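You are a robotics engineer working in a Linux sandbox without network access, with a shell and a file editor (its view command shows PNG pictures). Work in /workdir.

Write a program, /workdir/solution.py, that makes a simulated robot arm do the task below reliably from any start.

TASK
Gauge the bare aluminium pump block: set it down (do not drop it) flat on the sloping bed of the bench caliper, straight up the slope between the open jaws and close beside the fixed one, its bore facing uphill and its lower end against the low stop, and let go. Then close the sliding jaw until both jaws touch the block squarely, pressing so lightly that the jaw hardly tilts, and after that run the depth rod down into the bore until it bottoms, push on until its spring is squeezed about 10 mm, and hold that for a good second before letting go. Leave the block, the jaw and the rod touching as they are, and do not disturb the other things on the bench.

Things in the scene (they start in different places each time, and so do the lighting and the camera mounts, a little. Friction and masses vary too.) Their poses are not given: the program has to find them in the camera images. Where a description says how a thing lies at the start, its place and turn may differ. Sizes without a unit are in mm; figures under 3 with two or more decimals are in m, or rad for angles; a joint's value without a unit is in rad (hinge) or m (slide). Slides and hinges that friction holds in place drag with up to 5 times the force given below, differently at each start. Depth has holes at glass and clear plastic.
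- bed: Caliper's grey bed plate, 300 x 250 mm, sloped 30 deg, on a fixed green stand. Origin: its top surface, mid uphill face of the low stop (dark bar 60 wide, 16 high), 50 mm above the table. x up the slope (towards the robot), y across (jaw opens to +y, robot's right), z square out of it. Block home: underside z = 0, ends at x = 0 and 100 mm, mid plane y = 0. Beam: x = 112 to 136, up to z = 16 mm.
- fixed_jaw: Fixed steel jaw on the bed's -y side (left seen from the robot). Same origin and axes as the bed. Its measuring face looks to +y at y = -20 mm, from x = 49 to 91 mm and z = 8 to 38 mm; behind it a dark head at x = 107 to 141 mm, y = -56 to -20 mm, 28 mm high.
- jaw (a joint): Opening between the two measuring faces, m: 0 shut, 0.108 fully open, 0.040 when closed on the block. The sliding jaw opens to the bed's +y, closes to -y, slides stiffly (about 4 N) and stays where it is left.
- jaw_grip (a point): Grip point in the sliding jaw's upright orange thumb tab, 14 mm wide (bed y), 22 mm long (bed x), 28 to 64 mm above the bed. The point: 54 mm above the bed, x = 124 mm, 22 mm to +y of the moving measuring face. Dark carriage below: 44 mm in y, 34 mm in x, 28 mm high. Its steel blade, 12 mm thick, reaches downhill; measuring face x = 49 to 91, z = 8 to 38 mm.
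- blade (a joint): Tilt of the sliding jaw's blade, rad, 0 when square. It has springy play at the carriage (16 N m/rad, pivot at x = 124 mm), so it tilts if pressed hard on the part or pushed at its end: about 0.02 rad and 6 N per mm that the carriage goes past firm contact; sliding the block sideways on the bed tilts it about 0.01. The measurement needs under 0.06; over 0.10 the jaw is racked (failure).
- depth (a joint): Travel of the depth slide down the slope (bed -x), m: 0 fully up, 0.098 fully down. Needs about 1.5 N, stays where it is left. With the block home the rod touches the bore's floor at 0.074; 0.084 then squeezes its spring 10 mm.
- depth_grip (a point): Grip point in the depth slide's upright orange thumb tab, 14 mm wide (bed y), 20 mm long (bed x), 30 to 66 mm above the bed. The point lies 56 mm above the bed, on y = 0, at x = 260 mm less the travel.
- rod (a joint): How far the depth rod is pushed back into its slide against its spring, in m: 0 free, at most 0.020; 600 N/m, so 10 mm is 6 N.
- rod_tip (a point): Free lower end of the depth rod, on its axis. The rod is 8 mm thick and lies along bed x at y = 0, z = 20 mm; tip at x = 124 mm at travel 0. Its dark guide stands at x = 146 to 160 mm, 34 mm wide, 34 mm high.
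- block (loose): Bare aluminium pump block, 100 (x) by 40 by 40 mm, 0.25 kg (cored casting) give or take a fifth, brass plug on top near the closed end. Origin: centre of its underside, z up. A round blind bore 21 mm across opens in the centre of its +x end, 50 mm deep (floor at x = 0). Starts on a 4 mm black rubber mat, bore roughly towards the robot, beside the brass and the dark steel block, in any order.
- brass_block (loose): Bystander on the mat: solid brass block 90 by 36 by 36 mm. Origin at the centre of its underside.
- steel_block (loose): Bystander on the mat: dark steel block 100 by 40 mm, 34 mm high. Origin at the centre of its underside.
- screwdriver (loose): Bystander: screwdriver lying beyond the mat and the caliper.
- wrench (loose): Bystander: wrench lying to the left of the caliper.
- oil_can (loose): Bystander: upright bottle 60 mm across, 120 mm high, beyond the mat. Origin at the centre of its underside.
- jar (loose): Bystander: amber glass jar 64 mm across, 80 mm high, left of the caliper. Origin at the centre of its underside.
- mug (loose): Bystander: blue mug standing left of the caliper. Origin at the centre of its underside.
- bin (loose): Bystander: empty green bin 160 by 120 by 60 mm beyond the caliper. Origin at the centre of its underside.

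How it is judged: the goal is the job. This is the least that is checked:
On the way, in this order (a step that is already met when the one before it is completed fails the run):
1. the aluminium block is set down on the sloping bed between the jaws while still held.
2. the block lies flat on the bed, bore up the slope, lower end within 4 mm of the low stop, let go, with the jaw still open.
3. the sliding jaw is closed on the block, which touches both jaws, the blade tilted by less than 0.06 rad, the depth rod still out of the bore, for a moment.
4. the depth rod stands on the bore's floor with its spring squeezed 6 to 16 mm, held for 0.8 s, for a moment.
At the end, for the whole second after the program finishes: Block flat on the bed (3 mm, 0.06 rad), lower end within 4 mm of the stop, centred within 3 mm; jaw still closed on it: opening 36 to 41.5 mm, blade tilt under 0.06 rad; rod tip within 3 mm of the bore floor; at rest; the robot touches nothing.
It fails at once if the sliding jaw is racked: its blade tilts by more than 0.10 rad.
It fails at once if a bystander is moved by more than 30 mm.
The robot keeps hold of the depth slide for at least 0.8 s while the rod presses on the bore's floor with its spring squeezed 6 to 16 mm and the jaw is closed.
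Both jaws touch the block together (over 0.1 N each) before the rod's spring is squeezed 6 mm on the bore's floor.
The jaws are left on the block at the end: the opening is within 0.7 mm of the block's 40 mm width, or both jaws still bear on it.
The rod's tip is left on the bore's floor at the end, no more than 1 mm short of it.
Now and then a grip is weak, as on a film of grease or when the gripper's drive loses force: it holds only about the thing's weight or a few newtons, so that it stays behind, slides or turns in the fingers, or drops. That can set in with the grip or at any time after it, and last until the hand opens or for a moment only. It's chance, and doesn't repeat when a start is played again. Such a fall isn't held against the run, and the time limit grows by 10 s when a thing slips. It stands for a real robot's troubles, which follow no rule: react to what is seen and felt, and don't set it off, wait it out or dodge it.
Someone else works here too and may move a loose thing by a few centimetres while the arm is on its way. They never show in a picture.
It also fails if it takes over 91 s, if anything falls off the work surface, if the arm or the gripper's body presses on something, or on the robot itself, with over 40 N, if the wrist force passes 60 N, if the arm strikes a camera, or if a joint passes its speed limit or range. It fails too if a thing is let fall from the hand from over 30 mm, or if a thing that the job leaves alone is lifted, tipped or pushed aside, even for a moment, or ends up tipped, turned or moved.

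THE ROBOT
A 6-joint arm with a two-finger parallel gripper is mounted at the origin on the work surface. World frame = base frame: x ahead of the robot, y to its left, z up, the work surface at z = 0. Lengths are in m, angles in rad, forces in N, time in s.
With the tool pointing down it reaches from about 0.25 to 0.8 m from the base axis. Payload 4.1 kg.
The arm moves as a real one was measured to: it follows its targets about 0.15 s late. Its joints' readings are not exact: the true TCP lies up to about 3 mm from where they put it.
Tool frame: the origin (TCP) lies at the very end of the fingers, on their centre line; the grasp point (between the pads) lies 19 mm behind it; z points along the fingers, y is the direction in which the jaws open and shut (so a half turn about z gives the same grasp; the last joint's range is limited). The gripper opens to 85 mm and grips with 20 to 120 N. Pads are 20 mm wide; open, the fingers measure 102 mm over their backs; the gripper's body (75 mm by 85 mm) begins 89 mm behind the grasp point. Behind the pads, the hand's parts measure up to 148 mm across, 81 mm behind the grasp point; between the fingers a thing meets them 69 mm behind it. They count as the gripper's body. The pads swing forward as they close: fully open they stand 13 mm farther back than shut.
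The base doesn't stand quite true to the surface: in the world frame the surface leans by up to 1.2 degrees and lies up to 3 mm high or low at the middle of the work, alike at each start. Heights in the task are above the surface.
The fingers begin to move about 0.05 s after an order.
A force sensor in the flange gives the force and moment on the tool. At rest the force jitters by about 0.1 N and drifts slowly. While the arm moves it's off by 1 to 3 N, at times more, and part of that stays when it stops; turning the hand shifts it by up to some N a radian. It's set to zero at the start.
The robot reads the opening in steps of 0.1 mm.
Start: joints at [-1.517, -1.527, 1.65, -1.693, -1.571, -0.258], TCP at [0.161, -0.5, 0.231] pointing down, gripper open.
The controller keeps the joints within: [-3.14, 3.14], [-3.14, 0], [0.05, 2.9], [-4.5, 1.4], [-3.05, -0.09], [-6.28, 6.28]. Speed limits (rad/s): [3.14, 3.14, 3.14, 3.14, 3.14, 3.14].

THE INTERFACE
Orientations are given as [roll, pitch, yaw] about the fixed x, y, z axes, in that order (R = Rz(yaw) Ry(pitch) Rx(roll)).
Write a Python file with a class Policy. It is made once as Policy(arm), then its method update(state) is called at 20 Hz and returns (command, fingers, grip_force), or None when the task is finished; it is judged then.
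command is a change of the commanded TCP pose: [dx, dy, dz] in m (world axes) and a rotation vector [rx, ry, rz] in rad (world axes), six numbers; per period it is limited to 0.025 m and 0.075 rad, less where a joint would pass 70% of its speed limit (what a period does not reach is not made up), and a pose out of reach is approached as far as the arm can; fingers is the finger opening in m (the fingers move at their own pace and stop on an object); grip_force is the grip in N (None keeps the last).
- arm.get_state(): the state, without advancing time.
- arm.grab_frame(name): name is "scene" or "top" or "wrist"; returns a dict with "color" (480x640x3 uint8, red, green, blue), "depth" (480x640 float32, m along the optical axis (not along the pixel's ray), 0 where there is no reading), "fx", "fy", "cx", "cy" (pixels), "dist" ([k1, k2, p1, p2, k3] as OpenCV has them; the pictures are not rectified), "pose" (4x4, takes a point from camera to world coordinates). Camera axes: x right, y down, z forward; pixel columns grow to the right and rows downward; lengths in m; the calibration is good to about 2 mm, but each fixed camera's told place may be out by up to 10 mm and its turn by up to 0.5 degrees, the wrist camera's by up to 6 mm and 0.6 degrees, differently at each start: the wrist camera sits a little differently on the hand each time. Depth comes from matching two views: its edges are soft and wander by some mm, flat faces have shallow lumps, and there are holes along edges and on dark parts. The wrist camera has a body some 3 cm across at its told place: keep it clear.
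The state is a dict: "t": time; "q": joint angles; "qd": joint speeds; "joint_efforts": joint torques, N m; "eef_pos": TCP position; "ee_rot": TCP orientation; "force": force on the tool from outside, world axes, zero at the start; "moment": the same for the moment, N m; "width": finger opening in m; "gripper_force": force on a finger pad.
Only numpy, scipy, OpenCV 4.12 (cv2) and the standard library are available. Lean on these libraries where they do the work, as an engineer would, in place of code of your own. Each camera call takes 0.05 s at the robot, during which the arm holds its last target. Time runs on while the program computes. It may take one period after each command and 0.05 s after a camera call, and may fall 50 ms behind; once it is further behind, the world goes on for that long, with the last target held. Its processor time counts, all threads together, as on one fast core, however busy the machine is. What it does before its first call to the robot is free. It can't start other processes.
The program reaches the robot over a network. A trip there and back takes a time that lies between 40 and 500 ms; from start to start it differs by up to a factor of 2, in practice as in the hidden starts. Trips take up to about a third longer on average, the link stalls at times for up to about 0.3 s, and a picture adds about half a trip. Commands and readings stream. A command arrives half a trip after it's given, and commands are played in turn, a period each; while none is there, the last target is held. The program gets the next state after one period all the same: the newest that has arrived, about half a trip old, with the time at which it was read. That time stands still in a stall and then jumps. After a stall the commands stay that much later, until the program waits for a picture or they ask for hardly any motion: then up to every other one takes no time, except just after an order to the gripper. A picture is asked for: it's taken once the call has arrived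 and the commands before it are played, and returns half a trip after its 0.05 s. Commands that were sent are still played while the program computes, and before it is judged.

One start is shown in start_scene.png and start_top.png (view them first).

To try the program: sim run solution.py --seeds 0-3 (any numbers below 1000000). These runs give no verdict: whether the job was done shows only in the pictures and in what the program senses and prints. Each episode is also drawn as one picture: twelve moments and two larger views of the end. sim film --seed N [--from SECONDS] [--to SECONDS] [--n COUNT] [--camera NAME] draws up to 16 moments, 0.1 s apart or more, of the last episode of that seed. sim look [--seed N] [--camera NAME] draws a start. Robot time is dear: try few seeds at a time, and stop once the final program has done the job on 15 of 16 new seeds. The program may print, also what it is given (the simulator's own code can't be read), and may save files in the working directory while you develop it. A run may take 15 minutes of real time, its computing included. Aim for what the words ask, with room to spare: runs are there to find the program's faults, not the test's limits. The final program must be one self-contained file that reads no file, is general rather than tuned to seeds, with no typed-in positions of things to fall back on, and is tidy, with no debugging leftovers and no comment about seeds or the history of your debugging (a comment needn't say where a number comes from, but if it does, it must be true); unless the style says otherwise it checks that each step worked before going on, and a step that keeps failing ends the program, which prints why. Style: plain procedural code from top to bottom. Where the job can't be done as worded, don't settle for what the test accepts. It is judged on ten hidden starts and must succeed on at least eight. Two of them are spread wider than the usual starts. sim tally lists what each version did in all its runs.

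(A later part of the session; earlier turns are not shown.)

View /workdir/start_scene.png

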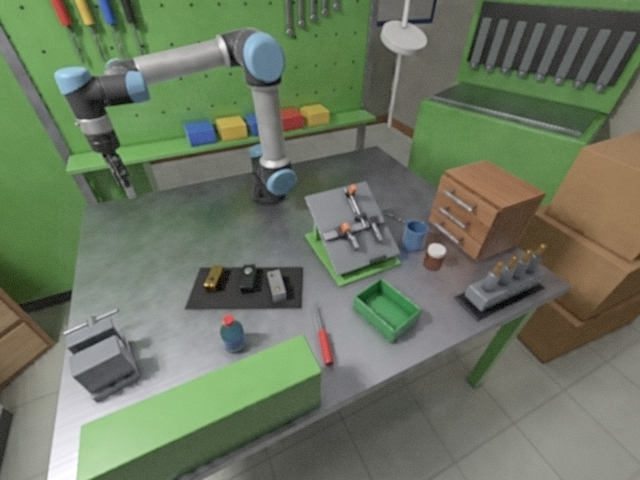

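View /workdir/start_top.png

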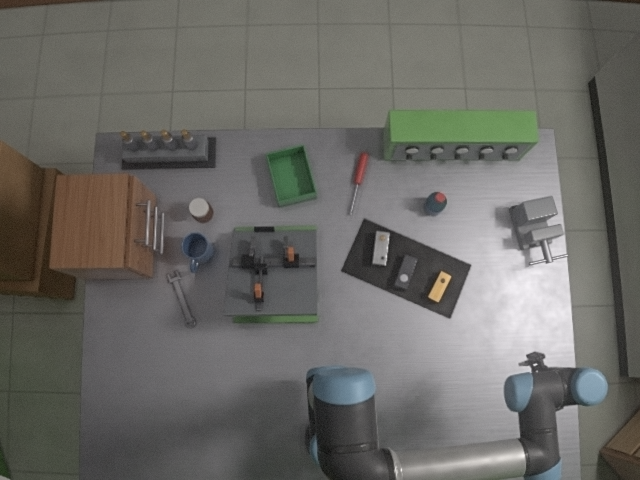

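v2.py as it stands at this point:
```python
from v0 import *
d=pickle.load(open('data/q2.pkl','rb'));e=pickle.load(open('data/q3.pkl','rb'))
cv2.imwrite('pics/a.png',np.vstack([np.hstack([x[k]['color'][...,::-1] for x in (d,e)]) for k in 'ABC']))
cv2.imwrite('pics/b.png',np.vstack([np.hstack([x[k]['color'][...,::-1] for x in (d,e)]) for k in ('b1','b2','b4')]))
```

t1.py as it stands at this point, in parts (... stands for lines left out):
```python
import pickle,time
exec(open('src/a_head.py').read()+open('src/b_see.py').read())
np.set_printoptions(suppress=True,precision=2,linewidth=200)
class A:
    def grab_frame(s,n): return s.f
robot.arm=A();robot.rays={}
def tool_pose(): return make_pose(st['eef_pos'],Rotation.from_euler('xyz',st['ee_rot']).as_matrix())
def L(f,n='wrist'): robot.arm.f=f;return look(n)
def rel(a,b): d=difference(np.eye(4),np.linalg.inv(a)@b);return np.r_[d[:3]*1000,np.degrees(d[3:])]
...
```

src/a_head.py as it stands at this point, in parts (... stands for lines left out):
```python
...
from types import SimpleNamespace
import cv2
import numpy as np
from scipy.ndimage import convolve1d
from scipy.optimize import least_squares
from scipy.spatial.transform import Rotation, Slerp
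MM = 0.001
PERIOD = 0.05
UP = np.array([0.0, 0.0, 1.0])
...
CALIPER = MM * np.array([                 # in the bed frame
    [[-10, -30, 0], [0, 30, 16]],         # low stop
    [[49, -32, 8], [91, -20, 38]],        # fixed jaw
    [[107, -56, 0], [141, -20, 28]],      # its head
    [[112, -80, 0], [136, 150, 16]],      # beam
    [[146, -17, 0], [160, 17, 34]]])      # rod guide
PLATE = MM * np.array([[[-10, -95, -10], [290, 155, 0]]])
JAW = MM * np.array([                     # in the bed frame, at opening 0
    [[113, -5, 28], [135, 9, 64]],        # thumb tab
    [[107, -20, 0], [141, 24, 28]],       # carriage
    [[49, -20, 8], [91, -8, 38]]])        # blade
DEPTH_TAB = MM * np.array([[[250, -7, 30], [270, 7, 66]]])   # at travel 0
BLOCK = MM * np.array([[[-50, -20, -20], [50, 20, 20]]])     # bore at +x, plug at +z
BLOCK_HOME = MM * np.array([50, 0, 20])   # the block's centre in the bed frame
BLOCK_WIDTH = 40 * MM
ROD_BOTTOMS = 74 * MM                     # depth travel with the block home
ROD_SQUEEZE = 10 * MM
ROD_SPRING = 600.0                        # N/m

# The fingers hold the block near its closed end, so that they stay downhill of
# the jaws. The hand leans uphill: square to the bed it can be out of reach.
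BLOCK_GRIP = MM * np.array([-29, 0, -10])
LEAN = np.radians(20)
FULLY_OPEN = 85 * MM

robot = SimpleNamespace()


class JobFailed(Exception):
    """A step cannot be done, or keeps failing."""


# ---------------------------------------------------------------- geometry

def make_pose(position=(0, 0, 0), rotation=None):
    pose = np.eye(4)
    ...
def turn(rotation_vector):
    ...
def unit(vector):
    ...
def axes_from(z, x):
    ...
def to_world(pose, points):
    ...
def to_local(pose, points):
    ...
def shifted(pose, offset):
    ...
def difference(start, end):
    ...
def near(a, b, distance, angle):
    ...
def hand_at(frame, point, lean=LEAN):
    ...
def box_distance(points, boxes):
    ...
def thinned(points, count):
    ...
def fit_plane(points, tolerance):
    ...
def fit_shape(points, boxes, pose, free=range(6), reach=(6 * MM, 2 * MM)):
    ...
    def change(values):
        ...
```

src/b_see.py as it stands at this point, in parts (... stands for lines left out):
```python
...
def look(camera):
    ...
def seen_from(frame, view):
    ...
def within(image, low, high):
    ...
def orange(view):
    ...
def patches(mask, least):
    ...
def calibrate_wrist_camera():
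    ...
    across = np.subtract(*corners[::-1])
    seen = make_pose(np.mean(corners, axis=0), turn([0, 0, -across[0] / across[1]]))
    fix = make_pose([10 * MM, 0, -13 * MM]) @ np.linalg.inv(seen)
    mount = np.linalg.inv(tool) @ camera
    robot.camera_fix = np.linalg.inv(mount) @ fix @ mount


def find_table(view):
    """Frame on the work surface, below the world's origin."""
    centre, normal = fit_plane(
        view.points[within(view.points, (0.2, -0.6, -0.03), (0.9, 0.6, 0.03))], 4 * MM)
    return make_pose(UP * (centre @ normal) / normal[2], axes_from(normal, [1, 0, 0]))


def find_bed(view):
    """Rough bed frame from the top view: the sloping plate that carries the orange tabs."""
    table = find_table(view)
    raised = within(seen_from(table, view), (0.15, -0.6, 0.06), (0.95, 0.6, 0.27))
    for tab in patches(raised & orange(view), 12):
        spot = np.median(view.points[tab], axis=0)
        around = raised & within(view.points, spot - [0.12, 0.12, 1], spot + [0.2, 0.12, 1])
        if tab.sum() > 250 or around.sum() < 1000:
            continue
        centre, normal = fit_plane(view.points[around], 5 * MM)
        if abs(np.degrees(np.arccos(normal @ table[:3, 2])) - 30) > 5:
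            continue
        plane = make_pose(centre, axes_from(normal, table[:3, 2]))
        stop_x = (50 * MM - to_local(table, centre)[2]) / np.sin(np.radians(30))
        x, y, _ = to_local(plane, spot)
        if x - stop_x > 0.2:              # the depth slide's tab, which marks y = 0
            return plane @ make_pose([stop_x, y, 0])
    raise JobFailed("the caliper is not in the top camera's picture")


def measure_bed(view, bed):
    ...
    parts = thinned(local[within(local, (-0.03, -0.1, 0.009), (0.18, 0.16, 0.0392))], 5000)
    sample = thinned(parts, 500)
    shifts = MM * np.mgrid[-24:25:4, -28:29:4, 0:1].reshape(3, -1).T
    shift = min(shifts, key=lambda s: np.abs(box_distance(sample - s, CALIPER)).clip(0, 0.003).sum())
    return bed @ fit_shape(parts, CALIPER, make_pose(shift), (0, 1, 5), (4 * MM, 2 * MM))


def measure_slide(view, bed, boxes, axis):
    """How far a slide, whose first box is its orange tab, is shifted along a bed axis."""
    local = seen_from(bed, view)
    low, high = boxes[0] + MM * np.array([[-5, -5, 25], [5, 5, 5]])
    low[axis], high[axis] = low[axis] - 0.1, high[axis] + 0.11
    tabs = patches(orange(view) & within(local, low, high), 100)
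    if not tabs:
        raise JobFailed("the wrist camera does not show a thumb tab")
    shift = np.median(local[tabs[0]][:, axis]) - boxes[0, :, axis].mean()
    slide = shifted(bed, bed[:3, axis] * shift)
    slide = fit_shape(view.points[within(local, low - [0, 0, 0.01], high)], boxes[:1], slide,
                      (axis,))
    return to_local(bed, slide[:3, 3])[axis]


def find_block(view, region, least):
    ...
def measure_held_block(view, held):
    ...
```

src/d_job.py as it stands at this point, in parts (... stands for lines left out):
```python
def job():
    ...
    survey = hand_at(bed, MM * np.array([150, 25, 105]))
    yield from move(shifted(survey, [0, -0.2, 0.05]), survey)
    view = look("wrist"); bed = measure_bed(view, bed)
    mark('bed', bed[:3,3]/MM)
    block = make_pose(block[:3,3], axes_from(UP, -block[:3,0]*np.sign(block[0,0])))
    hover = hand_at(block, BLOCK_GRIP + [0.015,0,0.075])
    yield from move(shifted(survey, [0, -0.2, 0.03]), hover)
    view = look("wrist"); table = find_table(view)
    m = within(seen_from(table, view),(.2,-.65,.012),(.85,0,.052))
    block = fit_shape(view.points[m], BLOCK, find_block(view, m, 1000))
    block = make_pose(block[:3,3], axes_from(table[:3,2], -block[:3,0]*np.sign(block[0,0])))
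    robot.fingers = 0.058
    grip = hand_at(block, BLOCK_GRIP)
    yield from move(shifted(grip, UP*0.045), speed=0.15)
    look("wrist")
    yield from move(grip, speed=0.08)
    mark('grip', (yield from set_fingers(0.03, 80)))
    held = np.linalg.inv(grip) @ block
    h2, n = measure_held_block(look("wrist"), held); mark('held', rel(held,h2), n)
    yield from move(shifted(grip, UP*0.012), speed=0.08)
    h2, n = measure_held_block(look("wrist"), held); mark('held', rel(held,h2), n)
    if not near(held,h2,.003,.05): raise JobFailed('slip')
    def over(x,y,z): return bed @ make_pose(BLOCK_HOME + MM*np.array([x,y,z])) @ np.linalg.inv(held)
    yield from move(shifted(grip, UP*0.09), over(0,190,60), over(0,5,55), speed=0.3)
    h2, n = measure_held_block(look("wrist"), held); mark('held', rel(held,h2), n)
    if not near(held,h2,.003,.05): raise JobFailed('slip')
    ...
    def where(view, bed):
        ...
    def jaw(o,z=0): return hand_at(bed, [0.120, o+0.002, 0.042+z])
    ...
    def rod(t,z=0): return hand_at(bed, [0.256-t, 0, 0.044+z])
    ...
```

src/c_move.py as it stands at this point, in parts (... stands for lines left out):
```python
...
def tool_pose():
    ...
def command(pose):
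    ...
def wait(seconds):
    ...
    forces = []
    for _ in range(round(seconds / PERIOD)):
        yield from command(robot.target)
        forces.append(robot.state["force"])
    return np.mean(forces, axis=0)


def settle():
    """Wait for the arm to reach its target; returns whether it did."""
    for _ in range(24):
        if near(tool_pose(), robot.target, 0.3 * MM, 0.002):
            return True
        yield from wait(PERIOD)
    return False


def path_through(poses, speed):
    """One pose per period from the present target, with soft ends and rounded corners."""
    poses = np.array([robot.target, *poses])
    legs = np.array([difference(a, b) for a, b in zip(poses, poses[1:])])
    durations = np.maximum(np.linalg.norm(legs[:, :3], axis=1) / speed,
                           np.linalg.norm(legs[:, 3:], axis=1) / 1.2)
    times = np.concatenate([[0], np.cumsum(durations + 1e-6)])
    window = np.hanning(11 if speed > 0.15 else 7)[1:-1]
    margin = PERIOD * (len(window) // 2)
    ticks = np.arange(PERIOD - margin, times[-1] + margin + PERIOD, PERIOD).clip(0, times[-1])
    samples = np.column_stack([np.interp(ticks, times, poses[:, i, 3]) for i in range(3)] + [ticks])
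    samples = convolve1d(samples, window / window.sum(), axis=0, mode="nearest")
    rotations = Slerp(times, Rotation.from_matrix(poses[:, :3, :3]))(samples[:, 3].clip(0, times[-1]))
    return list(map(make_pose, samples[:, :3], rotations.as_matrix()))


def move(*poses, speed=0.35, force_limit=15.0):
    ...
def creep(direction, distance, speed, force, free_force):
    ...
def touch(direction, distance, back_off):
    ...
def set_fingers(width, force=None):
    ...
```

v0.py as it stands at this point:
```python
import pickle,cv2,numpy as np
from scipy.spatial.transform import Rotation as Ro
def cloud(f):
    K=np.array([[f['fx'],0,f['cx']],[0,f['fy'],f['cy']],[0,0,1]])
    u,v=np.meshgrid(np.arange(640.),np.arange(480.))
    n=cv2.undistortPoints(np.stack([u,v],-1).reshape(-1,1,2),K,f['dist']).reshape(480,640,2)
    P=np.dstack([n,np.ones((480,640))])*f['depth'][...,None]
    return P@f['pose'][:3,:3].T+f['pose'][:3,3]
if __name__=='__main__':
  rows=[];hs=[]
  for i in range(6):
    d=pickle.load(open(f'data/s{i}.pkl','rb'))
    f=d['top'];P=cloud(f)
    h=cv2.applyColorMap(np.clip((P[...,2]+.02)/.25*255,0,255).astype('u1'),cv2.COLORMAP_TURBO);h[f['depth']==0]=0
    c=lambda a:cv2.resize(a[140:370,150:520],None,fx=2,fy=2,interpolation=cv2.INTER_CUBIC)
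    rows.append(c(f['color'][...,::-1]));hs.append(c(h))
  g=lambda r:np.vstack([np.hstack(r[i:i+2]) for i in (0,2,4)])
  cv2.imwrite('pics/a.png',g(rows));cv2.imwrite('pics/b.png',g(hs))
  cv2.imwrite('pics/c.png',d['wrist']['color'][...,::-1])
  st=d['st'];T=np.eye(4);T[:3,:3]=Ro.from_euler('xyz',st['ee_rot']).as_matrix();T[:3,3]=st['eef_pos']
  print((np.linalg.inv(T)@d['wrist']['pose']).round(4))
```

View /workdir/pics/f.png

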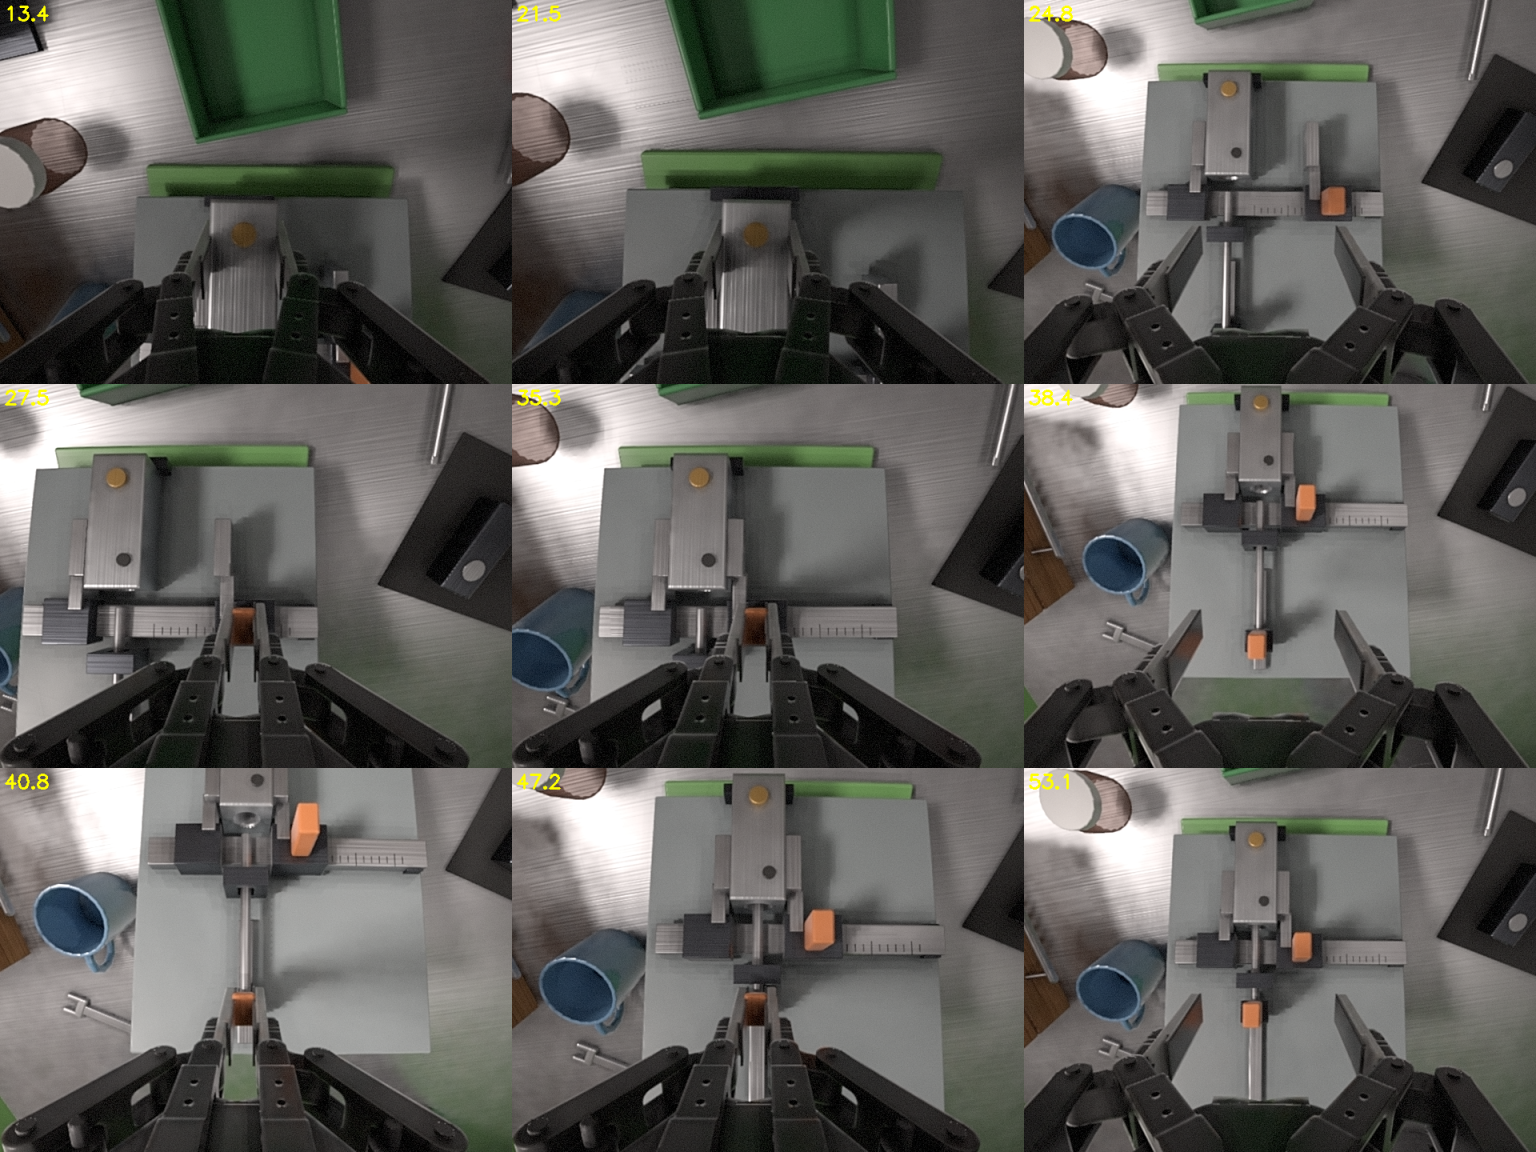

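```bash
cd /workdir; cat > off.py <<'E'
import pickle,time,sys,glob
exec(''.join(open(f).read() for f in sorted(glob.glob('src/[a-d]_*.py'))))
np.set_printoptions(suppress=True,precision=2,linewidth=200)
class A:
    def grab_frame(s,n): return s.f
    def get_state(s): return s.f['st']
robot.arm=A();robot.rays={}
def L(f): robot.arm.f=f;robot.state=f['st'];return look(f['name'])
def rel(a,b): d=difference(np.eye(4),np.linalg.inv(a)@b);return np.r_[d[:3]*1000,np.degrees(d[3:])]
def load(n):
    d=pickle.load(open(f'data/r_{n}.pkl','rb'));robot.camera_fix=d['fix'];return d
E
cat > t2.py <<'E'
from off import *
rows=[]
for n in (243677,229013):
  d=load(n);row=[]
  for f in d['frames']:
    if 20<f['st']['t']<40 or f['st']['t']>46:
        v=L(f);bed=d['bed'] if f['st']['t']<23 else measure_bed(v,d['bed'])
        X,Y=np.mgrid[-10:110:.2,-30:30:.2]/1000
        P=to_local(f['pose']@d['fix'],to_world(bed,np.c_[X.ravel(),Y.ravel(),0*X.ravel()+.04]))
        uv=cv2.projectPoints(P,np.zeros(3),np.zeros(3),np.array([[f['fx'],0,f['cx']],[0,f['fy'],f['cy']],[0,0,1]]),f['dist'])[0].reshape(*X.shape,2).astype('f4')
        im=cv2.convertScaleAbs(cv2.remap(f['color'][...,::-1],uv,None,cv2.INTER_CUBIC),alpha=1.5);im[::6,[50,250]]=(0,0,255);im[[50,550],::6]=(0,0,255);row.append(im)
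  rows.append(np.hstack(row))
cv2.imwrite('pics/a.png',np.vstack(rows))
E
python3 t2.py
```

View /workdir/pics/a.png

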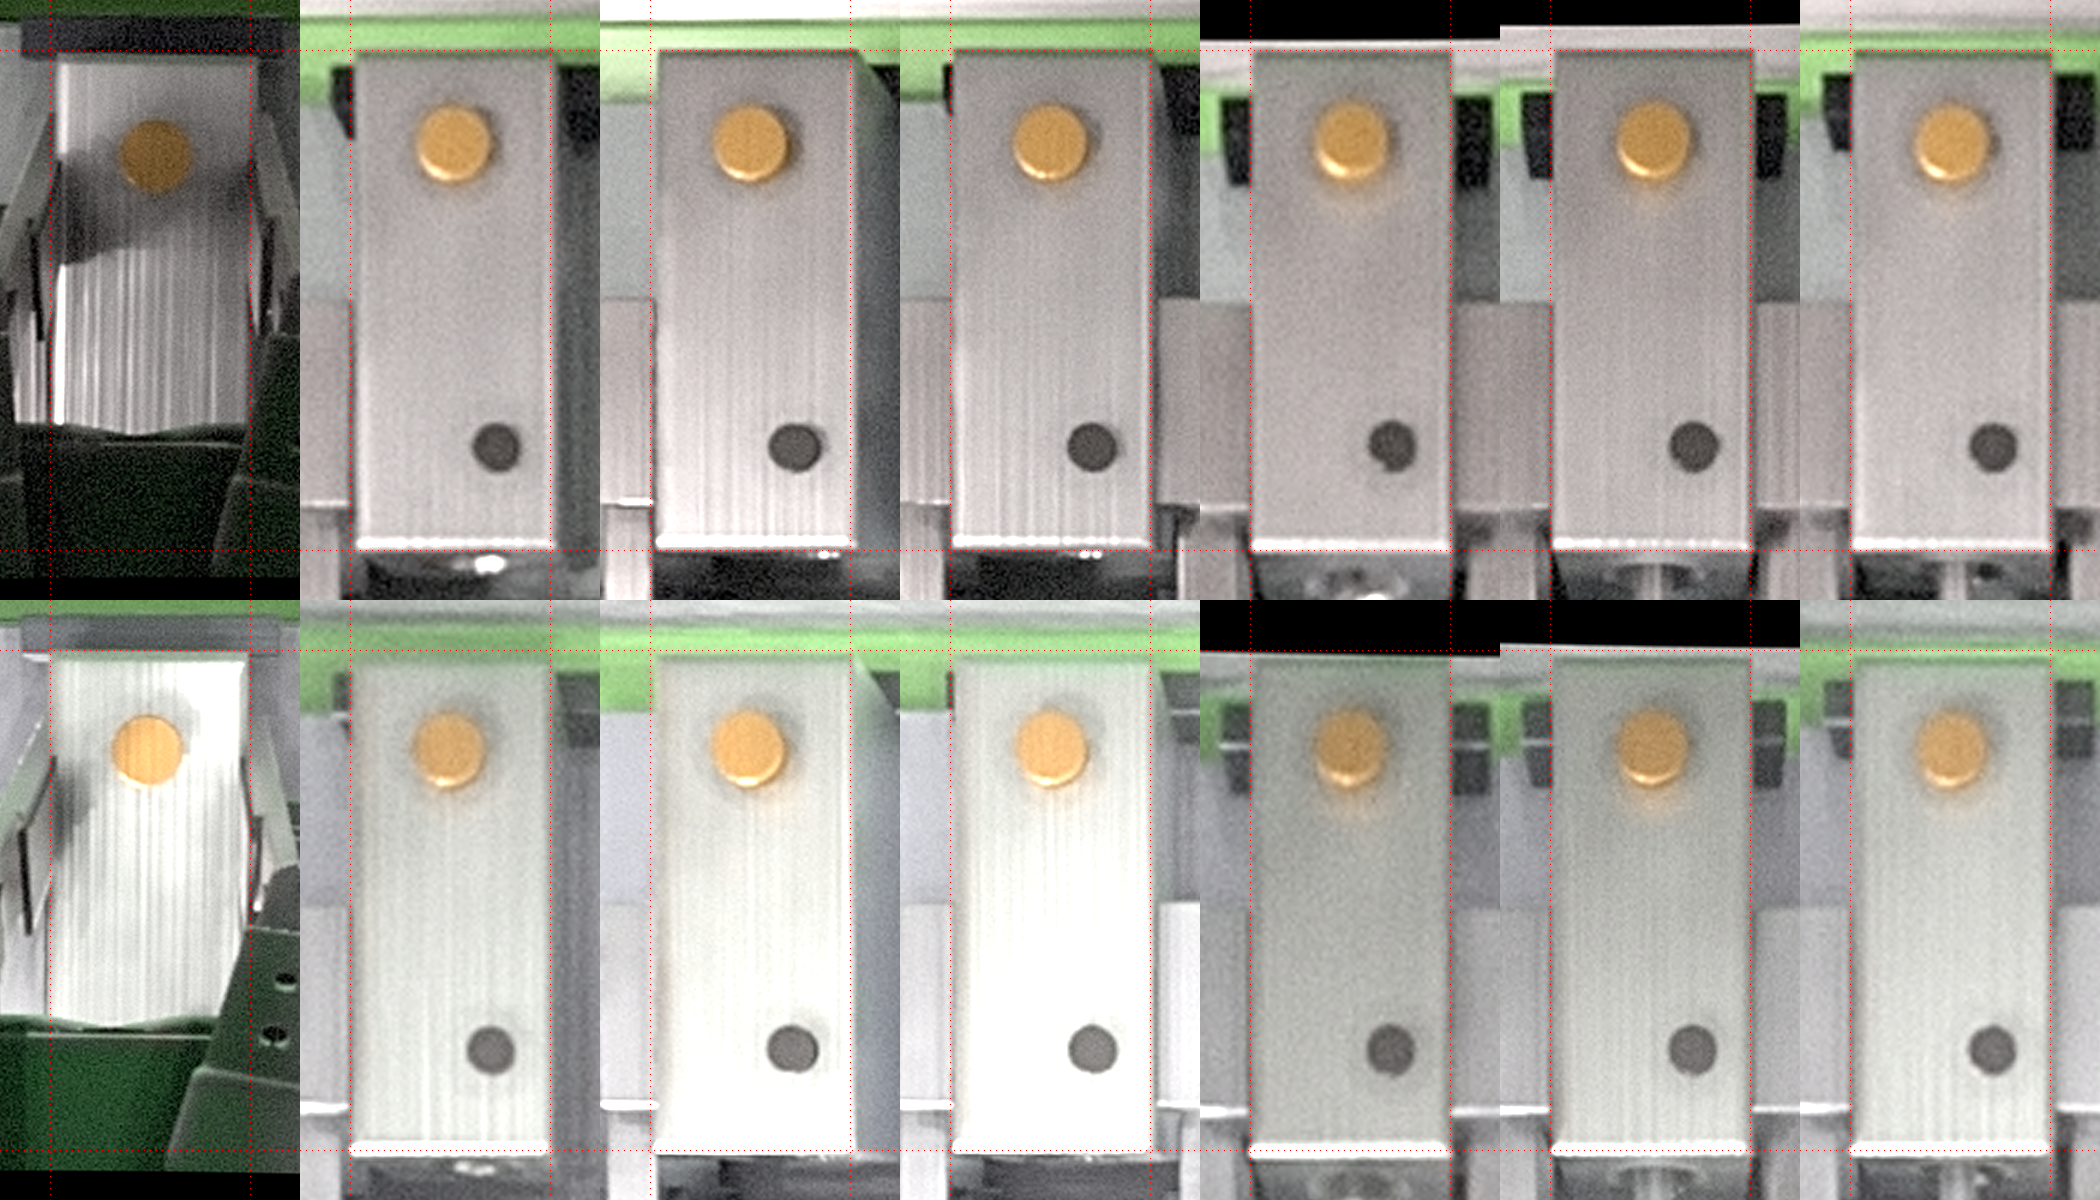

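```bash
cd /workdir; python3 - <<'E'
s=open('src/a_head.py').read()
a=s.index("PLATE = ");b=s.index("robot = SimpleNamespace()")
s=s[:a]+'''JAW_TAB = MM * np.array([[[113, -5, 28], [135, 9, 64]]])     # at opening 0
DEPTH_TAB = MM * np.array([[[250, -7, 30], [270, 7, 66]]])   # at travel 0
BLOCK = MM * np.array([[[-50, -20, -20], [50, 20, 20]]])     # about its centre, bore at +x

PLUG = MM * np.array([-30, 0, 21])        # in the block's frame
BLOCK_HOME = MM * np.array([50, 0, 20])   # the block's centre in the bed frame
BLOCK_WIDTH = 40 * MM
TAB_WIDTH = 14 * MM
ROD_BOTTOMS = 74 * MM                     # depth travel with the block home
ROD_SQUEEZE = 10 * MM
ROD_SPRING = 600.0                        # N/m

# The fingers hold the block near its closed end, so that they stay downhill of
# the jaws. The hand leans uphill: square to the bed it can be out of reach.
BLOCK_GRIP = MM * np.array([-29, 0, -10])
LEAN = np.radians(20)
PADS = MM * np.array([0, 0, -19])         # the grasp point in the tool frame
FULLY_OPEN = 85 * MM
SENSOR_LEVER = 0.28                       # moment read per unit of side force on the pads
TRIES = 4

'''+s[b:]
s=s.replace('''class JobFailed(Exception):
    """A step cannot be done, or keeps failing."""''','''class StepFailed(Exception):
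    """A step did not work; the text says why."""''')
open('src/a_head.py','w').write(s)

s=open('src/b_see.py').read().replace('JobFailed','StepFailed')
a=s.index("def find_table");b=s.index("def find_bed")
s=s[:a]+'''def find_table(view, tolerance):
    """Frame on the work surface at the robot's base. Dark pixels may be the mat's."""
    low = within(view.points, (0.1, -0.7, -0.03), (0.9, 0.6, 0.03))
    if low.sum() < 3000:
        raise StepFailed("the picture shows too little of the table")
    brightness = view.hsv[..., 2]
    centre, normal = fit_plane(
        view.points[low & (brightness > 0.6 * np.percentile(brightness[low], 75))], tolerance)
    return make_pose(UP * (centre @ normal) / normal[2], axes_from(normal, [1, 0, 0]))


'''+s[b:]
s=s.replace('''def find_bed(view):''','def find_bed(view, table):').replace('''    table = find_table(view)
    raised''','    raised')
s=s[:s.index("def measure_slide")]+'''def measure_tab(view, bed, tab, axis):
    """How far an orange thumb tab is shifted along a bed axis."""
    local = seen_from(bed, view)
    low, high = tab[0] + MM * np.array([[-5, -5, 15], [5, 5, 5]])
    low[axis], high[axis] = low[axis] - 0.1, high[axis] + 0.115
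    found = patches(orange(view) & within(local, low, high), 100)
    if not found:
        raise StepFailed("the wrist camera does not show the thumb tab")
    points = local[found[0]]
    shift = np.eye(3)[axis] * (np.median(points, axis=0) - tab[0].mean(axis=0))
    return fit_shape(points, tab, make_pose(shift), (axis,))[axis, 3]


def grey_faces(view, region, length, tolerance):
    """Frames on the flat grey faces, 40 mm by `length`, in a region; the brightest first."""
    for brightness in (140, 110, 85, 60, 25):
        grey = region & within(view.hsv, (0, 0, brightness), (180, 70, 255))
        grey = cv2.morphologyEx(grey.astype(np.uint8), cv2.MORPH_OPEN, np.ones((3, 3)))
        for patch in patches(grey, 150):
            points = view.points[patch & np.isfinite(view.points[..., 0])]
            centre, normal = fit_plane(points, tolerance)
            plane = make_pose(centre, axes_from(normal, [1, 0, 0]))
            flat = to_local(plane, points)
            flat = (flat[np.abs(flat[:, 2]) < tolerance, :2] / MM).astype(np.float32)
            middle, sides, angle = cv2.minAreaRect(flat)
            misfit = MM * np.sort(sides) - [BLOCK_WIDTH, length]
            if np.abs(misfit).max() < 2.5 * tolerance:
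                angle = np.radians(angle + 90 * (sides[1] > sides[0]))
                yield plane @ make_pose(MM * np.array([*middle, 0]), turn([0, 0, angle]))


def spot_block(view, table):
    """Rough pose of the block from the top view, its bore taken to face the robot."""
    region = within(seen_from(table, view), (0.2, -0.7, 0.028), (0.85, 0.5, 0.052))
    for face in grey_faces(view, region, 0.1, 4 * MM):
        if face[2, 2] > 0.97:
            towards_robot = -face[:3, 0] * np.sign(face[0, 0])
            return make_pose(face[:3, 3] - 0.02 * UP, axes_from(UP, towards_robot))
    raise StepFailed("the aluminium block is not in the top camera's picture")


def measure_block(view, bed):
    """Pose of the block lying plug up on the bench or the bed in a wrist view, or None."""
    on_bed = seen_from(bed, view)
    height = np.where(within(on_bed, (-0.03, -0.105, -0.03), (0.3, 0.165, 0.2)), on_bed[..., 2],
                      seen_from(find_table(view, 2 * MM), view)[..., 2])
    height[~(seen_from(tool_pose(), view)[..., 2] > -4 * MM)] = 0     # holes and the hand
    region = cv2.medianBlur(height, 5) > 38.9 * MM    # above the jaws and the steel block
    brass = view.points[within(view.hsv, (10, 75, 40), (30, 255, 255))]
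    for face in grey_faces(view, region, 0.1, 1.5 * MM):
        for yaw in (0, np.pi):
            block = face @ make_pose([0, 0, -0.02], turn([0, 0, yaw]))
            if (np.linalg.norm(brass - to_world(block, PLUG), axis=1) < 9 * MM).sum() > 20:
                return block
    return None


def finger_room(view, block):
    """Free width beside the block where the fingers go, on its tighter side."""
    local = seen_from(block, view)
    across = np.abs(local[within(local, (-0.045, -0.06, -0.014), (-0.004, 0.06, 0.024))][:, 1])
    across = np.sort(across[across > 26 * MM])
    return (across[40] if len(across) > 40 else 0.06) - BLOCK_WIDTH / 2


def measure_held_block(view):
    """The block's pose in the tool frame, or None if it is not between the pads.

    It shows its top face, or its closed end if it has swung down in the fingers.
    """
    local = seen_from(tool_pose(), view)
    between = local[within(local, (-0.09, -0.015, -0.062), (0.05, 0.015, 0.05))]
    close = between[np.linalg.norm(between - PADS, axis=1) < 36 * MM]
    if len(close) < 1000:
        return None
    centre, normal = fit_plane(close, MM)
    between = between[np.abs((between - centre) @ normal) < 2 * MM]
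    centre, normal = fit_plane(between, 0.7 * MM)
    face = make_pose(PADS + normal * ((centre - PADS) @ normal),
                     axes_from(-normal, np.cross(normal, [0, 1, 0])))
    first, second, last = np.percentile(to_local(face, between)[:, 0], (2, 4, 99))
    edge = 2 * first - second
    if last - edge > 45 * MM:
        held = face @ make_pose([edge + 0.05, 0, -0.02])
    else:
        held = face @ make_pose([edge + 0.02, 0, -0.05], turn([0, np.pi / 2, 0]))
    return held if box_distance(to_local(held, PADS[None]), BLOCK)[0] < 12 * MM else None


'''
open('src/b_see.py','w').write(s)

s=open('src/c_move.py').read()
a=s.index("def settle");b=s.index("def path_through");c=s.index("def move")
s=s[:a]+'''def settle():
    """Wait until the arm is at its target or, under load, has stopped short of it."""
    readings = []
    while len(readings) < 24 and not near(tool_pose(), robot.target, 0.3 * MM, 0.002):
        yield from wait(PERIOD)
        readings.append(robot.state)
        if len(readings) > 8:
            old, new = readings[-4], readings[-1]
            if (new["t"] - old["t"] > 2 * PERIOD
                    and np.linalg.norm(new["eef_pos"] - old["eef_pos"]) < 0.15 * MM):
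                return


'''+s[b:c]+'''def move(*poses, speed=0.35, force_limit=15.0, holding=False):
    """Move through the poses and come to rest.

    Fails if the hand meets something, from which it then backs off, or if the
    grip gives way while `holding`.
    """
    start = robot.state
    path = [robot.target, *path_through(poses, speed)]
    for i, pose in enumerate(path[1:], 1):
        yield from command(pose)
        force = robot.state["force"]
        if (np.linalg.norm(force - start["force"]) > force_limit
                and np.linalg.norm(force) > np.linalg.norm(start["force"])):
            for earlier in path[:i][::-1][:10]:
                yield from command(earlier)
            yield from settle()
            raise StepFailed("the hand met something on its way")
        if holding and abs(robot.state["width"] - start["width"]) > 4 * MM:
            yield from settle()
            raise StepFailed("the grip gave way")
    yield from settle()
    if not near(tool_pose(), robot.target, 4 * MM, 0.02):
        robot.target = tool_pose()
        raise StepFailed("the arm did not reach its target")


def touch(direction, what, back_off):
    """Feel for a surface a few mm ahead, then take the pressure off it."""
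    free = yield from wait(0.2)
    for _ in range(50):
        yield from command(shifted(robot.target, direction * 3 * MM * PERIOD))
        if (free - robot.state["force"]) @ direction > 3.0:
            lead = (robot.target[:3, 3] - robot.state["eef_pos"]) @ direction
            yield from command(shifted(robot.target, -direction * (lead + back_off)))
            yield from wait(0.4)
            return
    raise StepFailed(f"{what} was not felt")


def side_force(direction, seconds):
    """Hold still; returns the mean force on the pads against a direction across the fingers."""
    forces = []
    for _ in range(round(seconds / PERIOD)):
        yield from command(robot.target)
        forces.append(resistance(direction))
    return np.mean(forces)


def resistance(direction):
    """Force on the pads against a direction across the fingers, plus a constant.

    It is worked out from the moment, which is much steadier than the force reading.
    """
    lever = np.cross(tool_pose()[:3, 2] * SENSOR_LEVER, -direction)
    return robot.state["moment"] @ lever / (lever @ lever)


def set_fingers(width, force=None):
    """Bring the fingers gently to an opening."""
    robot.grip_force = force
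    start = robot.state["width"]
    for opening in np.linspace(start, width, 2 + int(abs(width - start) / (2 * MM)))[1:]:
        robot.fingers = opening
        yield from wait(PERIOD)
    done = robot.state["t"] + 0.3
    while robot.state["t"] < done:
        yield from wait(PERIOD)


def grip(width, force):
    """Close on a thing of a known width; the pads give a little under the force."""
    yield from set_fingers(width - 9 * MM, force)
    if not width - 6 * MM < robot.state["width"] < width + 1.5 * MM:
        raise StepFailed(f"the fingers closed to {robot.state['width'] / MM:.1f} mm")


def let_go(width, up):
    """Open the fingers clear of a thing of a known width and draw them out."""
    yield from set_fingers(width + 10 * MM)
    yield from move(shifted(robot.target, up * 0.045), speed=0.15)
    robot.fingers = FULLY_OPEN


'''
open('src/c_move.py','w').write(s)
s=open('src/e_policy.py').read().replace('JobFailed','StepFailed')
open('src/e_policy.py','w').write(s)
E
cat > src/d_job.py <<'E'
# ---------------------------------------------------------------- loading the block

def survey_caliper(bench, x, y, *via):
    """Look at the caliper from above a point of its bed (mm); updates the bed frame."""
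    yield from move(*via, hand_at(bench.bed, MM * np.array([x, y, 105])))
    view = look("wrist")
    bench.bed = measure_bed(view, bench.bed)
    return view


def check_block_home(view, bench):
    block = measure_block(view, bench.bed)
    if block is None:
        raise StepFailed("the block is not seen on the bed")
    bench.block = block
    error = difference(make_pose(BLOCK_HOME), np.linalg.inv(bench.bed) @ block)
    if np.any(np.abs(error) > [2.5 * MM, 4 * MM, 1.5 * MM, 0.04, 0.04, 0.06]):
        raise StepFailed(f"the block lies {np.round(error[:3] / MM, 1)} mm from its place")


def travel_to(pose, bench):
    """Move the empty hand to a pose, going high if the way leads over the caliper's side."""
    here, there = (to_local(bench.bed, p[:3, 3]) for p in (robot.target, pose))
    if min(here[1], there[1]) < 0.22 and np.linalg.norm(there - here) > 0.15:
        height = to_world(bench.bed, [np.clip(max(here[0], there[0]), 0.14, 0.28), 0, 0.1])[2]
        yield from move(*(shifted(p, UP * max(height - p[2, 3], 0)) for p in (robot.target, pose)),
                        pose)
    else:
        yield from move(pose)


def search_block(bench):
    """Look for the block where it was last seen, then from higher up."""
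    between = (bench.block[:3, 3] + bench.bed[:3, 3]) / 2
    level = axes_from(UP, bench.bed[:3, 0])
    overviews = [hand_at(make_pose([*spot[:2], 0], level), [0.1, 0, 0.28])
                 for spot in (between, bench.bed[:3, 3], bench.block[:3, 3])]
    for viewpoint in [hand_at(bench.block, [0.03, 0, 0.09]), *overviews]:
        yield from travel_to(viewpoint, bench)
        block = measure_block(look("wrist"), bench.bed)
        if block is not None:
            bench.block = block
            return
    raise StepFailed("the block is nowhere to be seen lying plug up")


def reach_for_block(bench):
    """Bring the open fingers down on both sides of the block."""
    expected = bench.block
    yield from travel_to(hand_at(expected, BLOCK_GRIP + [0.012, 0, 0.05]), bench)
    view = look("wrist")
    block = measure_block(view, bench.bed)
    if block is None or not near(block, expected, 0.01, 0.15):
        raise StepFailed("the block has been moved")
    bench.block = block
    play = finger_room(view, block) - 8.5 * MM
    if play < 3 * MM:
        raise StepFailed("there is no room for the fingers beside the block")
    robot.fingers = BLOCK_WIDTH + min(play, 16 * MM)
    yield from move(hand_at(block, BLOCK_GRIP + [0, 0, 0.042]), speed=0.1)
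    yield from move(hand_at(block, BLOCK_GRIP), speed=0.06, force_limit=8.0)


def check_held(expected):
    """The block's pose in the tool frame, provided that it has not slipped."""
    held = measure_held_block(look("wrist"))
    if held is None or not near(held, expected, 3.5 * MM, 0.05):
        raise StepFailed("the block slipped in the fingers")
    return held


def carry_block(bench):
    """Grip the block and carry it to just short of its place between the jaws."""
    def over_home(x, y, z):
        return bench.bed @ make_pose(BLOCK_HOME + MM * np.array([x, y, z])) @ np.linalg.inv(held)

    start, up = robot.target, bench.block[:3, 2]
    yield from grip(BLOCK_WIDTH, 80)
    yield from move(shifted(start, up * 0.01), speed=0.08)
    held = check_held(np.linalg.inv(start) @ bench.block)
    if not near(start, over_home(0, 0, 0), 0.008, 0.1):
        # High enough to clear the jaws even if the block swings down in the fingers.
        side = np.clip(to_local(bench.bed, start[:3, 3])[1] / MM, 5, 200)
        yield from move(shifted(start, up * 0.09), over_home(10, side, 85), over_home(5, 5, 85),
                        over_home(3, 4, 48), speed=0.3, holding=True)
        held = check_held(held)
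    yield from move(over_home(3, 3.5, 3), speed=0.06, force_limit=8.0, holding=True)
    return held


def put_back(bench):
    """Lay a block that is still in the fingers down where it was picked up.

    If it has swung down, its bore end lands first and it pivots level in a light grip.
    """
    held = measure_held_block(look("wrist"))
    if held is None:
        return
    rest, up = bench.block, bench.block[:3, 2]
    hand = hand_at(rest, BLOCK_GRIP)
    if not near(robot.target, hand, 0.03, 0.2):
        hand = hand_at(rest, BLOCK_GRIP, lean=0)
        high = shifted(robot.target, UP * max(bench.bed[2, 3] + 0.12 - robot.target[2, 3], 0))
        yield from move(high, shifted(hand, UP * (high[2, 3] - hand[2, 3])),
                        shifted(hand, up * 0.08), speed=0.25)
        held = measure_held_block(look("wrist"))
        if held is None:
            return
    bore = rest[:3, :3].T @ hand[:3, :3] @ held[:3, 0]
    pitch = np.arctan2(-bore[2], bore[0])
    edge = np.array([np.copysign(0.05, pitch), 0, -0.02])
    arc = []
    for angle in np.linspace(pitch, 0, 7):
        pads = to_world(rest, edge + turn([0, angle, 0]) @ (to_local(held, PADS) - edge))
        arc.append(shifted(hand, pads - to_world(hand, PADS)))
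    yield from move(shifted(arc[0], up * 3 * MM), speed=0.1)
    robot.grip_force = 20
    yield from move(*arc, speed=0.06, force_limit=25.0)


def load_block(bench):
    """Set the block down on the bed, against the low stop and beside the fixed jaw."""
    robot.fingers = FULLY_OPEN
    yield from search_block(bench)
    yield from reach_for_block(bench)
    try:
        held = yield from carry_block(bench)
    except StepFailed:
        yield from put_back(bench)
        yield from let_go(BLOCK_WIDTH, bench.block[:3, 2])
        raise
    uphill, across, up = bench.bed[:3, :3].T
    try:
        yield from touch(-across, "the fixed jaw", 0.2 * MM)
        yield from touch(-uphill, "the low stop", 0.3 * MM)
        yield from touch(-up, "the bed", 0)
        check_held(held)
    except StepFailed:
        yield from let_go(BLOCK_WIDTH, up)
        bench.block = bench.bed @ make_pose(BLOCK_HOME)
        raise
    yield from let_go(BLOCK_WIDTH, up)
    check_block_home((yield from survey_caliper(bench, 150, 40)), bench)


# ---------------------------------------------------------------- gauging

def reach_for_tab(bench, tab, shift):
    """Bring the fingers down on both sides of a thumb tab that is shifted on the bed."""
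    top = np.array([*tab[0].mean(axis=0)[:2], tab[0, 1, 2]]) + shift
    robot.fingers = TAB_WIDTH + 16 * MM
    yield from move(hand_at(bench.bed, top + MM * np.array([-4, 0, 14])), speed=0.15)
    yield from move(hand_at(bench.bed, top + MM * np.array([-4, 0, -22])),
                    speed=0.08, force_limit=8.0)


def slide(direction, distance, speed):
    yield from move(shifted(robot.target, direction * distance),
                    speed=speed, force_limit=35.0, holding=True)


def press_jaw(bench, opening):
    """Slide the gripped jaw up to the block, then creep on until it bears lightly."""
    closing = -bench.bed[:3, 1]
    nearly_closed = BLOCK_WIDTH + 2.5 * MM
    if opening < nearly_closed + 4 * MM:      # a run-up is needed to learn the slide's drag
        yield from slide(closing, opening - nearly_closed - 8 * MM, 0.03)
        opening = nearly_closed + 8 * MM
    yield from slide(closing, opening - nearly_closed, 0.04)
    # Arm and fingers flex under the drag, so the jaw has stayed a little behind.
    opening = measure_tab(look("wrist"), bench.bed, JAW_TAB, 1)
    if not -1.5 * MM < opening - nearly_closed < 7 * MM:
        raise StepFailed("the jaw did not follow the hand")
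    yield from slide(closing, max(opening - nearly_closed, 0), 0.015)
    drag = yield from side_force(closing, 0.2)
    width = robot.state["width"]
    for _ in range(62):
        yield from command(shifted(robot.target, closing * 2 * MM * PERIOD))
        if abs(robot.state["width"] - width) > MM:
            raise StepFailed("the grip on the jaw gave way")
        if resistance(closing) - drag > 3.5:
            break
    yield from wait(0.3)
    pressure = (yield from side_force(closing, 0.3)) - drag
    if not 2.5 < pressure < 10:
        raise StepFailed(f"the jaw bears on the block with {pressure:.1f} N")
    print(f"The jaw bears on the block with {pressure:.1f} N.")


def close_jaw(bench):
    view = yield from survey_caliper(bench, 150, 40)
    opening = measure_tab(view, bench.bed, JAW_TAB, 1)
    try:
        yield from reach_for_tab(bench, JAW_TAB, [0, opening, 0])
        yield from grip(TAB_WIDTH, 50)
        yield from press_jaw(bench, opening)
    except StepFailed:
        yield from let_go(TAB_WIDTH + 6 * MM, bench.bed[:3, 2])
        raise
    yield from let_go(TAB_WIDTH + 6 * MM, bench.bed[:3, 2])
    check_jaw_closed((yield from survey_caliper(bench, 215, 10)), bench)


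def check_jaw_closed(view, bench):
    opening = measure_tab(view, bench.bed, JAW_TAB, 1)
    if not -2.5 * MM < opening - BLOCK_WIDTH < MM:
        raise StepFailed(f"the jaw is seen at {opening / MM:.1f} mm")
    return opening


def press_rod(bench, travel):
    """Run the gripped depth slide down, squeeze the rod's spring and hold it."""
    down = -bench.bed[:3, 0]
    nearly_down = ROD_BOTTOMS - 4 * MM
    if travel > nearly_down - 3 * MM:         # a run-up is needed to learn the slide's drag
        yield from slide(down, travel - nearly_down + 4 * MM, 0.03)
        travel = nearly_down - 4 * MM
    yield from slide(down, nearly_down - travel, 0.05)
    drag = yield from side_force(down, 0.15)
    travel = -measure_tab(look("wrist"), bench.bed, DEPTH_TAB, 0)
    if abs(travel - nearly_down) > 3 * MM:
        raise StepFailed("the depth slide did not follow the hand")
    yield from slide(down, ROD_BOTTOMS + ROD_SQUEEZE - travel, 0.015)
    yield from wait(1.2)
    felt = ((yield from side_force(down, 0.2)) - drag) / ROD_SPRING
    seen = -measure_tab(look("wrist"), bench.bed, DEPTH_TAB, 0) - ROD_BOTTOMS
    report = f"squeezed {seen / MM:.1f} mm by sight and {felt / MM:.1f} mm by feel"
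    if abs(seen - ROD_SQUEEZE) > 2.5 * MM or abs(felt - ROD_SQUEEZE) > 3.5 * MM:
        raise StepFailed(f"the rod's spring is {report}")
    print(f"The rod's spring was held {report}.")
    # Ease off first: let go at once, the spring could throw the rod off the bore's floor.
    yield from slide(-down, ROD_SQUEEZE - 3 * MM, 0.015)


def gauge_depth(bench):
    view = yield from survey_caliper(bench, 215, 10)
    travel = -measure_tab(view, bench.bed, DEPTH_TAB, 0)
    try:
        yield from reach_for_tab(bench, DEPTH_TAB, [-travel, 0, 0])
        yield from grip(TAB_WIDTH, 60)
        yield from press_rod(bench, travel)
    except StepFailed:
        yield from let_go(TAB_WIDTH, bench.bed[:3, 2])
        raise
    yield from let_go(TAB_WIDTH, bench.bed[:3, 2])
    view = yield from survey_caliper(bench, 170, 15)
    travel = -measure_tab(view, bench.bed, DEPTH_TAB, 0)
    if travel < ROD_BOTTOMS:
        raise StepFailed(f"the rod is left {(ROD_BOTTOMS - travel) / MM:.1f} mm off the bore's floor")
    return view


def keep_trying(step, name, bench):
    for _ in range(TRIES):
        try:
            return (yield from step(bench))
        except StepFailed as failure:
            print(f"{robot.state['t']:.1f} s, {name}: {failure}.")
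    raise StepFailed(f"{name} failed {TRIES} times")


def job():
    calibrate_wrist_camera()
    view = look("top")
    table = find_table(view, 4 * MM)
    bench = SimpleNamespace(bed=find_bed(view, table), block=spot_block(view, table))
    beside_caliper = hand_at(bench.bed, MM * np.array([170, 230, 150]))
    yield from survey_caliper(bench, 150, 25, beside_caliper)

    yield from keep_trying(load_block, "loading the block", bench)
    yield from keep_trying(close_jaw, "closing the jaw", bench)
    view = yield from keep_trying(gauge_depth, "gauging the depth", bench)

    check_block_home(view, bench)
    print(f"Done: the block is home, the jaw at {check_jaw_closed(view, bench) / MM:.1f} mm, "
          "the rod on the bore's floor.")


E
sed -i 's/slide(down, travel - nearly_down + 4 \* MM, 0.03)/slide(-down, travel - nearly_down + 4 * MM, 0.03)/' src/d_job.py
cat >> src/z_dev.py <<'E'
def spy(name, show):
    f = globals()[name]
    def g(*a, **k):
        r = f(*a, **k); show(r, *a); return r
    globals()[name] = g
spy('measure_bed', lambda r,*a: LOG.__setitem__('bed', r))
spy('measure_tab', lambda r,*a: mark('tab', a[3], round(r*1000,1)))
spy('measure_held_block', lambda r,*a: mark('held', None if r is None else rel(np.linalg.inv(hand_at(np.eye(4),BLOCK_GRIP)), r).round(1)))
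spy('finger_room', lambda r,*a: mark('room', r, a[1][:3,3].round(4)*1000))
spy('check_block_home', lambda r,v,b: mark('home', rel(b.bed@make_pose(BLOCK_HOME), b.block).round(1)))
E
cat > t3.py <<'E'
from off import *
for i in range(6):
    d=pickle.load(open(f'data/s{i}.pkl','rb'));t=time.process_time();v=L(dict(d['top'],name='top',st=d['st']));tb=find_table(v,.004);print(find_bed(v,tb)[:3,3]*1000,rel(np.eye(4),spot_block(v,tb)),time.process_time()-t)
for n in (243677,229013):
  d=load(n);bed=d['bed']
  for f in d['frames'][3:]:
    v=L(f);t=time.process_time();b=measure_block(v,bed);t=time.process_time()-t;h=measure_held_block(v);o=[]
    for tab,ax in((JAW_TAB,1),(DEPTH_TAB,0)):
        try:o.append(round(float(measure_tab(v,bed,tab,ax))*1000,1))
        except StepFailed:o.append(None)
    print(round(f['st']['t'],1),round(t,2),b is not None and (rel(bed@make_pose(BLOCK_HOME),b),round(float(finger_room(v,b)),3)),h is not None and rel(np.linalg.inv(hand_at(np.eye(4),BLOCK_GRIP)),h),o,to_local(bed,f['st']['eef_pos'])*1000)
E
OMP_NUM_THREADS=1 python3 t3.py
```

```text
[664.83 153.19  63.39] [ 511.9  -351.77   27.54    0.      0.    172.  ] 0.07337685800000004
[685.47 197.72  52.47] [ 455.35 -175.94   19.88   -0.     -0.   -174.45] 0.034740623000000026
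[673.7  198.98  61.51] [ 511.51 -244.24   29.25    0.      0.    143.15] 0.03074421999999999
[613.66 167.82  60.75] [ 629.69 -193.1    32.57    0.      0.    170.16] 0.032230360999999985
[663.49 146.7   51.46] [ 515.58 -278.93   19.      0.      0.    172.38] 0.027004939999999977
[606.   248.1   52.68] [ 530.22 -197.05   19.16   -0.     -0.   -178.8 ] 0.03191191399999993
3.7 0.07 False False [92.6, None] [145.91  25.27 116.74]
6.1 0.02 (array([ 12.59, 461.64, -89.11,  -6.94,  29.01, -27.29]), 0.04) False [None, None] [ 80.28 463.26  -0.97]
7.1 0.06 False False [None, None] [ 57.66 474.98 -26.11]
9.3 0.02 False [ 0.25  0.05 -0.79  0.36  0.36 -0.  ] [None, None] [ 35.45 475.   -64.58]
10.6 0.03 False [ 0.2  -0.02 -0.89 -0.14  0.51  0.  ] [None, None] [ 41.33 475.03 -55.26]
13.4 0.05 False [ 0.04  0.04 -0.93  0.24  0.59 -0.  ] [79.0, None] [21.3   5.73 64.51]
21.5 0.03 False [-0.16  0.07 -0.9   0.49  0.48 -0.  ] [None, None] [22.52  0.92 11.16]
24.8 0.04 (array([ 0.46,  1.78, -0.16, -0.04, -0.02, -0.14]), 0.018) False [92.9, None] [150.22  40.32  99.81]
27.5 0.03 (array([ 0.93,  1.6 , -0.79,  0.33, -0.01, -0.84]), 0.017) [-53.19  -0.11  11.7   -0.15 109.94   0.21] [92.3, None] [120.74  94.53  41.93]
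35.3 0.03 (array([ 0.82, -0.8 , -0.17,  0.08, -0.01, -0.12]), 0.01) [-19.81   0.08 -13.34   0.38 -69.98   0.27] [39.4, None] [120.42  41.31  42.5 ]
38.4 0.04 (array([ 0.14, -0.03,  0.16,  0.02,  0.01, -0.11]), 0.015) False [40.6, -9.9] [225.14  10.02 104.71]
40.8 0.06 False [-53.16  -0.13  11.94  -0.16 109.98   0.23] [39.9, -10.2] [246.13  -0.87  44.33]
47.2 0.04 (array([ 0.93,  0.11,  0.47,  0.08, -0.01,  0.22]), 0.014) [ -8.09   0.09  18.87   0.48 -69.89   0.33] [39.6, -83.6] [172.67  -0.6   44.31]
53.1 0.04 (array([ 0.29,  1.25,  0.15, -0.04, -0.01, -0.66]), 0.014) False [40.5, -77.5] [169.99  14.47 104.81]
3.6 0.04 (array([ 195.35,  320.46, -191.1 ,   -1.63,   29.75,   -6.84]), 0.028) False [91.1, None] [152.52  13.7  100.25]
6.0 0.02 (array([ 193.88,  322.85, -193.38,   -2.02,   29.76,   -6.65]), 0.033) False [None, None] [ 270.21  311.96 -115.96]
7.0 0.07 False False [None, None] [ 236.03  326.15 -128.67]
9.3 0.02 False [ 0.02 -0.02 -1.08 -0.14  0.42  0.  ] [None, None] [ 213.86  326.75 -167.25]
10.2 0.03 False [-0.02  0.04 -1.17  0.25  0.49 -0.  ] [None, None] [ 219.51  326.26 -157.72]
13.1 0.06 False [-0.08 -0.03 -1.36 -0.18  0.87  0.  ] [None, None] [21.14  4.93 64.73]
21.8 0.04 False [-0.36  0.07 -1.28  0.42  0.71 -0.  ] [None, None] [21.84 -0.25 10.79]
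25.1 0.03 (array([ 0.77,  0.47, -0.18,  0.16, -0.01, -0.29]), 0.014) False [90.9, None] [150.06  39.32 100.05]
27.9 0.02 (array([ 0.92,  0.57, -0.61,  0.04, -0.08,  0.35]), 0.016) [-53.1    0.34  11.44   0.43 109.85  -0.62] [90.5, None] [120.01  93.45  42.19]
35.7 0.02 (array([ 0.45, -0.5 , -0.46,  0.07, -0.01,  0.23]), 0.011) [-19.61  -0.07 -13.25  -0.37 -69.95  -0.26] [38.9, None] [120.09  41.51  42.33]
38.8 0.04 (array([ 0.84,  0.58, -0.47,  0.09, -0.08, -0.62]), 0.014) False [40.2, -11.3] [224.57  10.17 105.06]
41.3 0.05 False [-53.16   0.09  11.08   0.11 109.84  -0.16] [40.5, -10.9] [244.22   0.05  44.14]
47.6 0.04 (array([ 0.72,  0.31, -0.61,  0.13, -0.04, -0.29]), 0.013) [-53.17   0.32  11.43   0.41 109.9   -0.58] [39.8, -82.3] [172.83  -0.23  44.38]
53.8 0.03 (array([ 0.87,  0.48, -0.24,  0.  , -0.02, -0.32]), 0.04) False [40.2, -76.3] [170.23  15.08 104.62]
```

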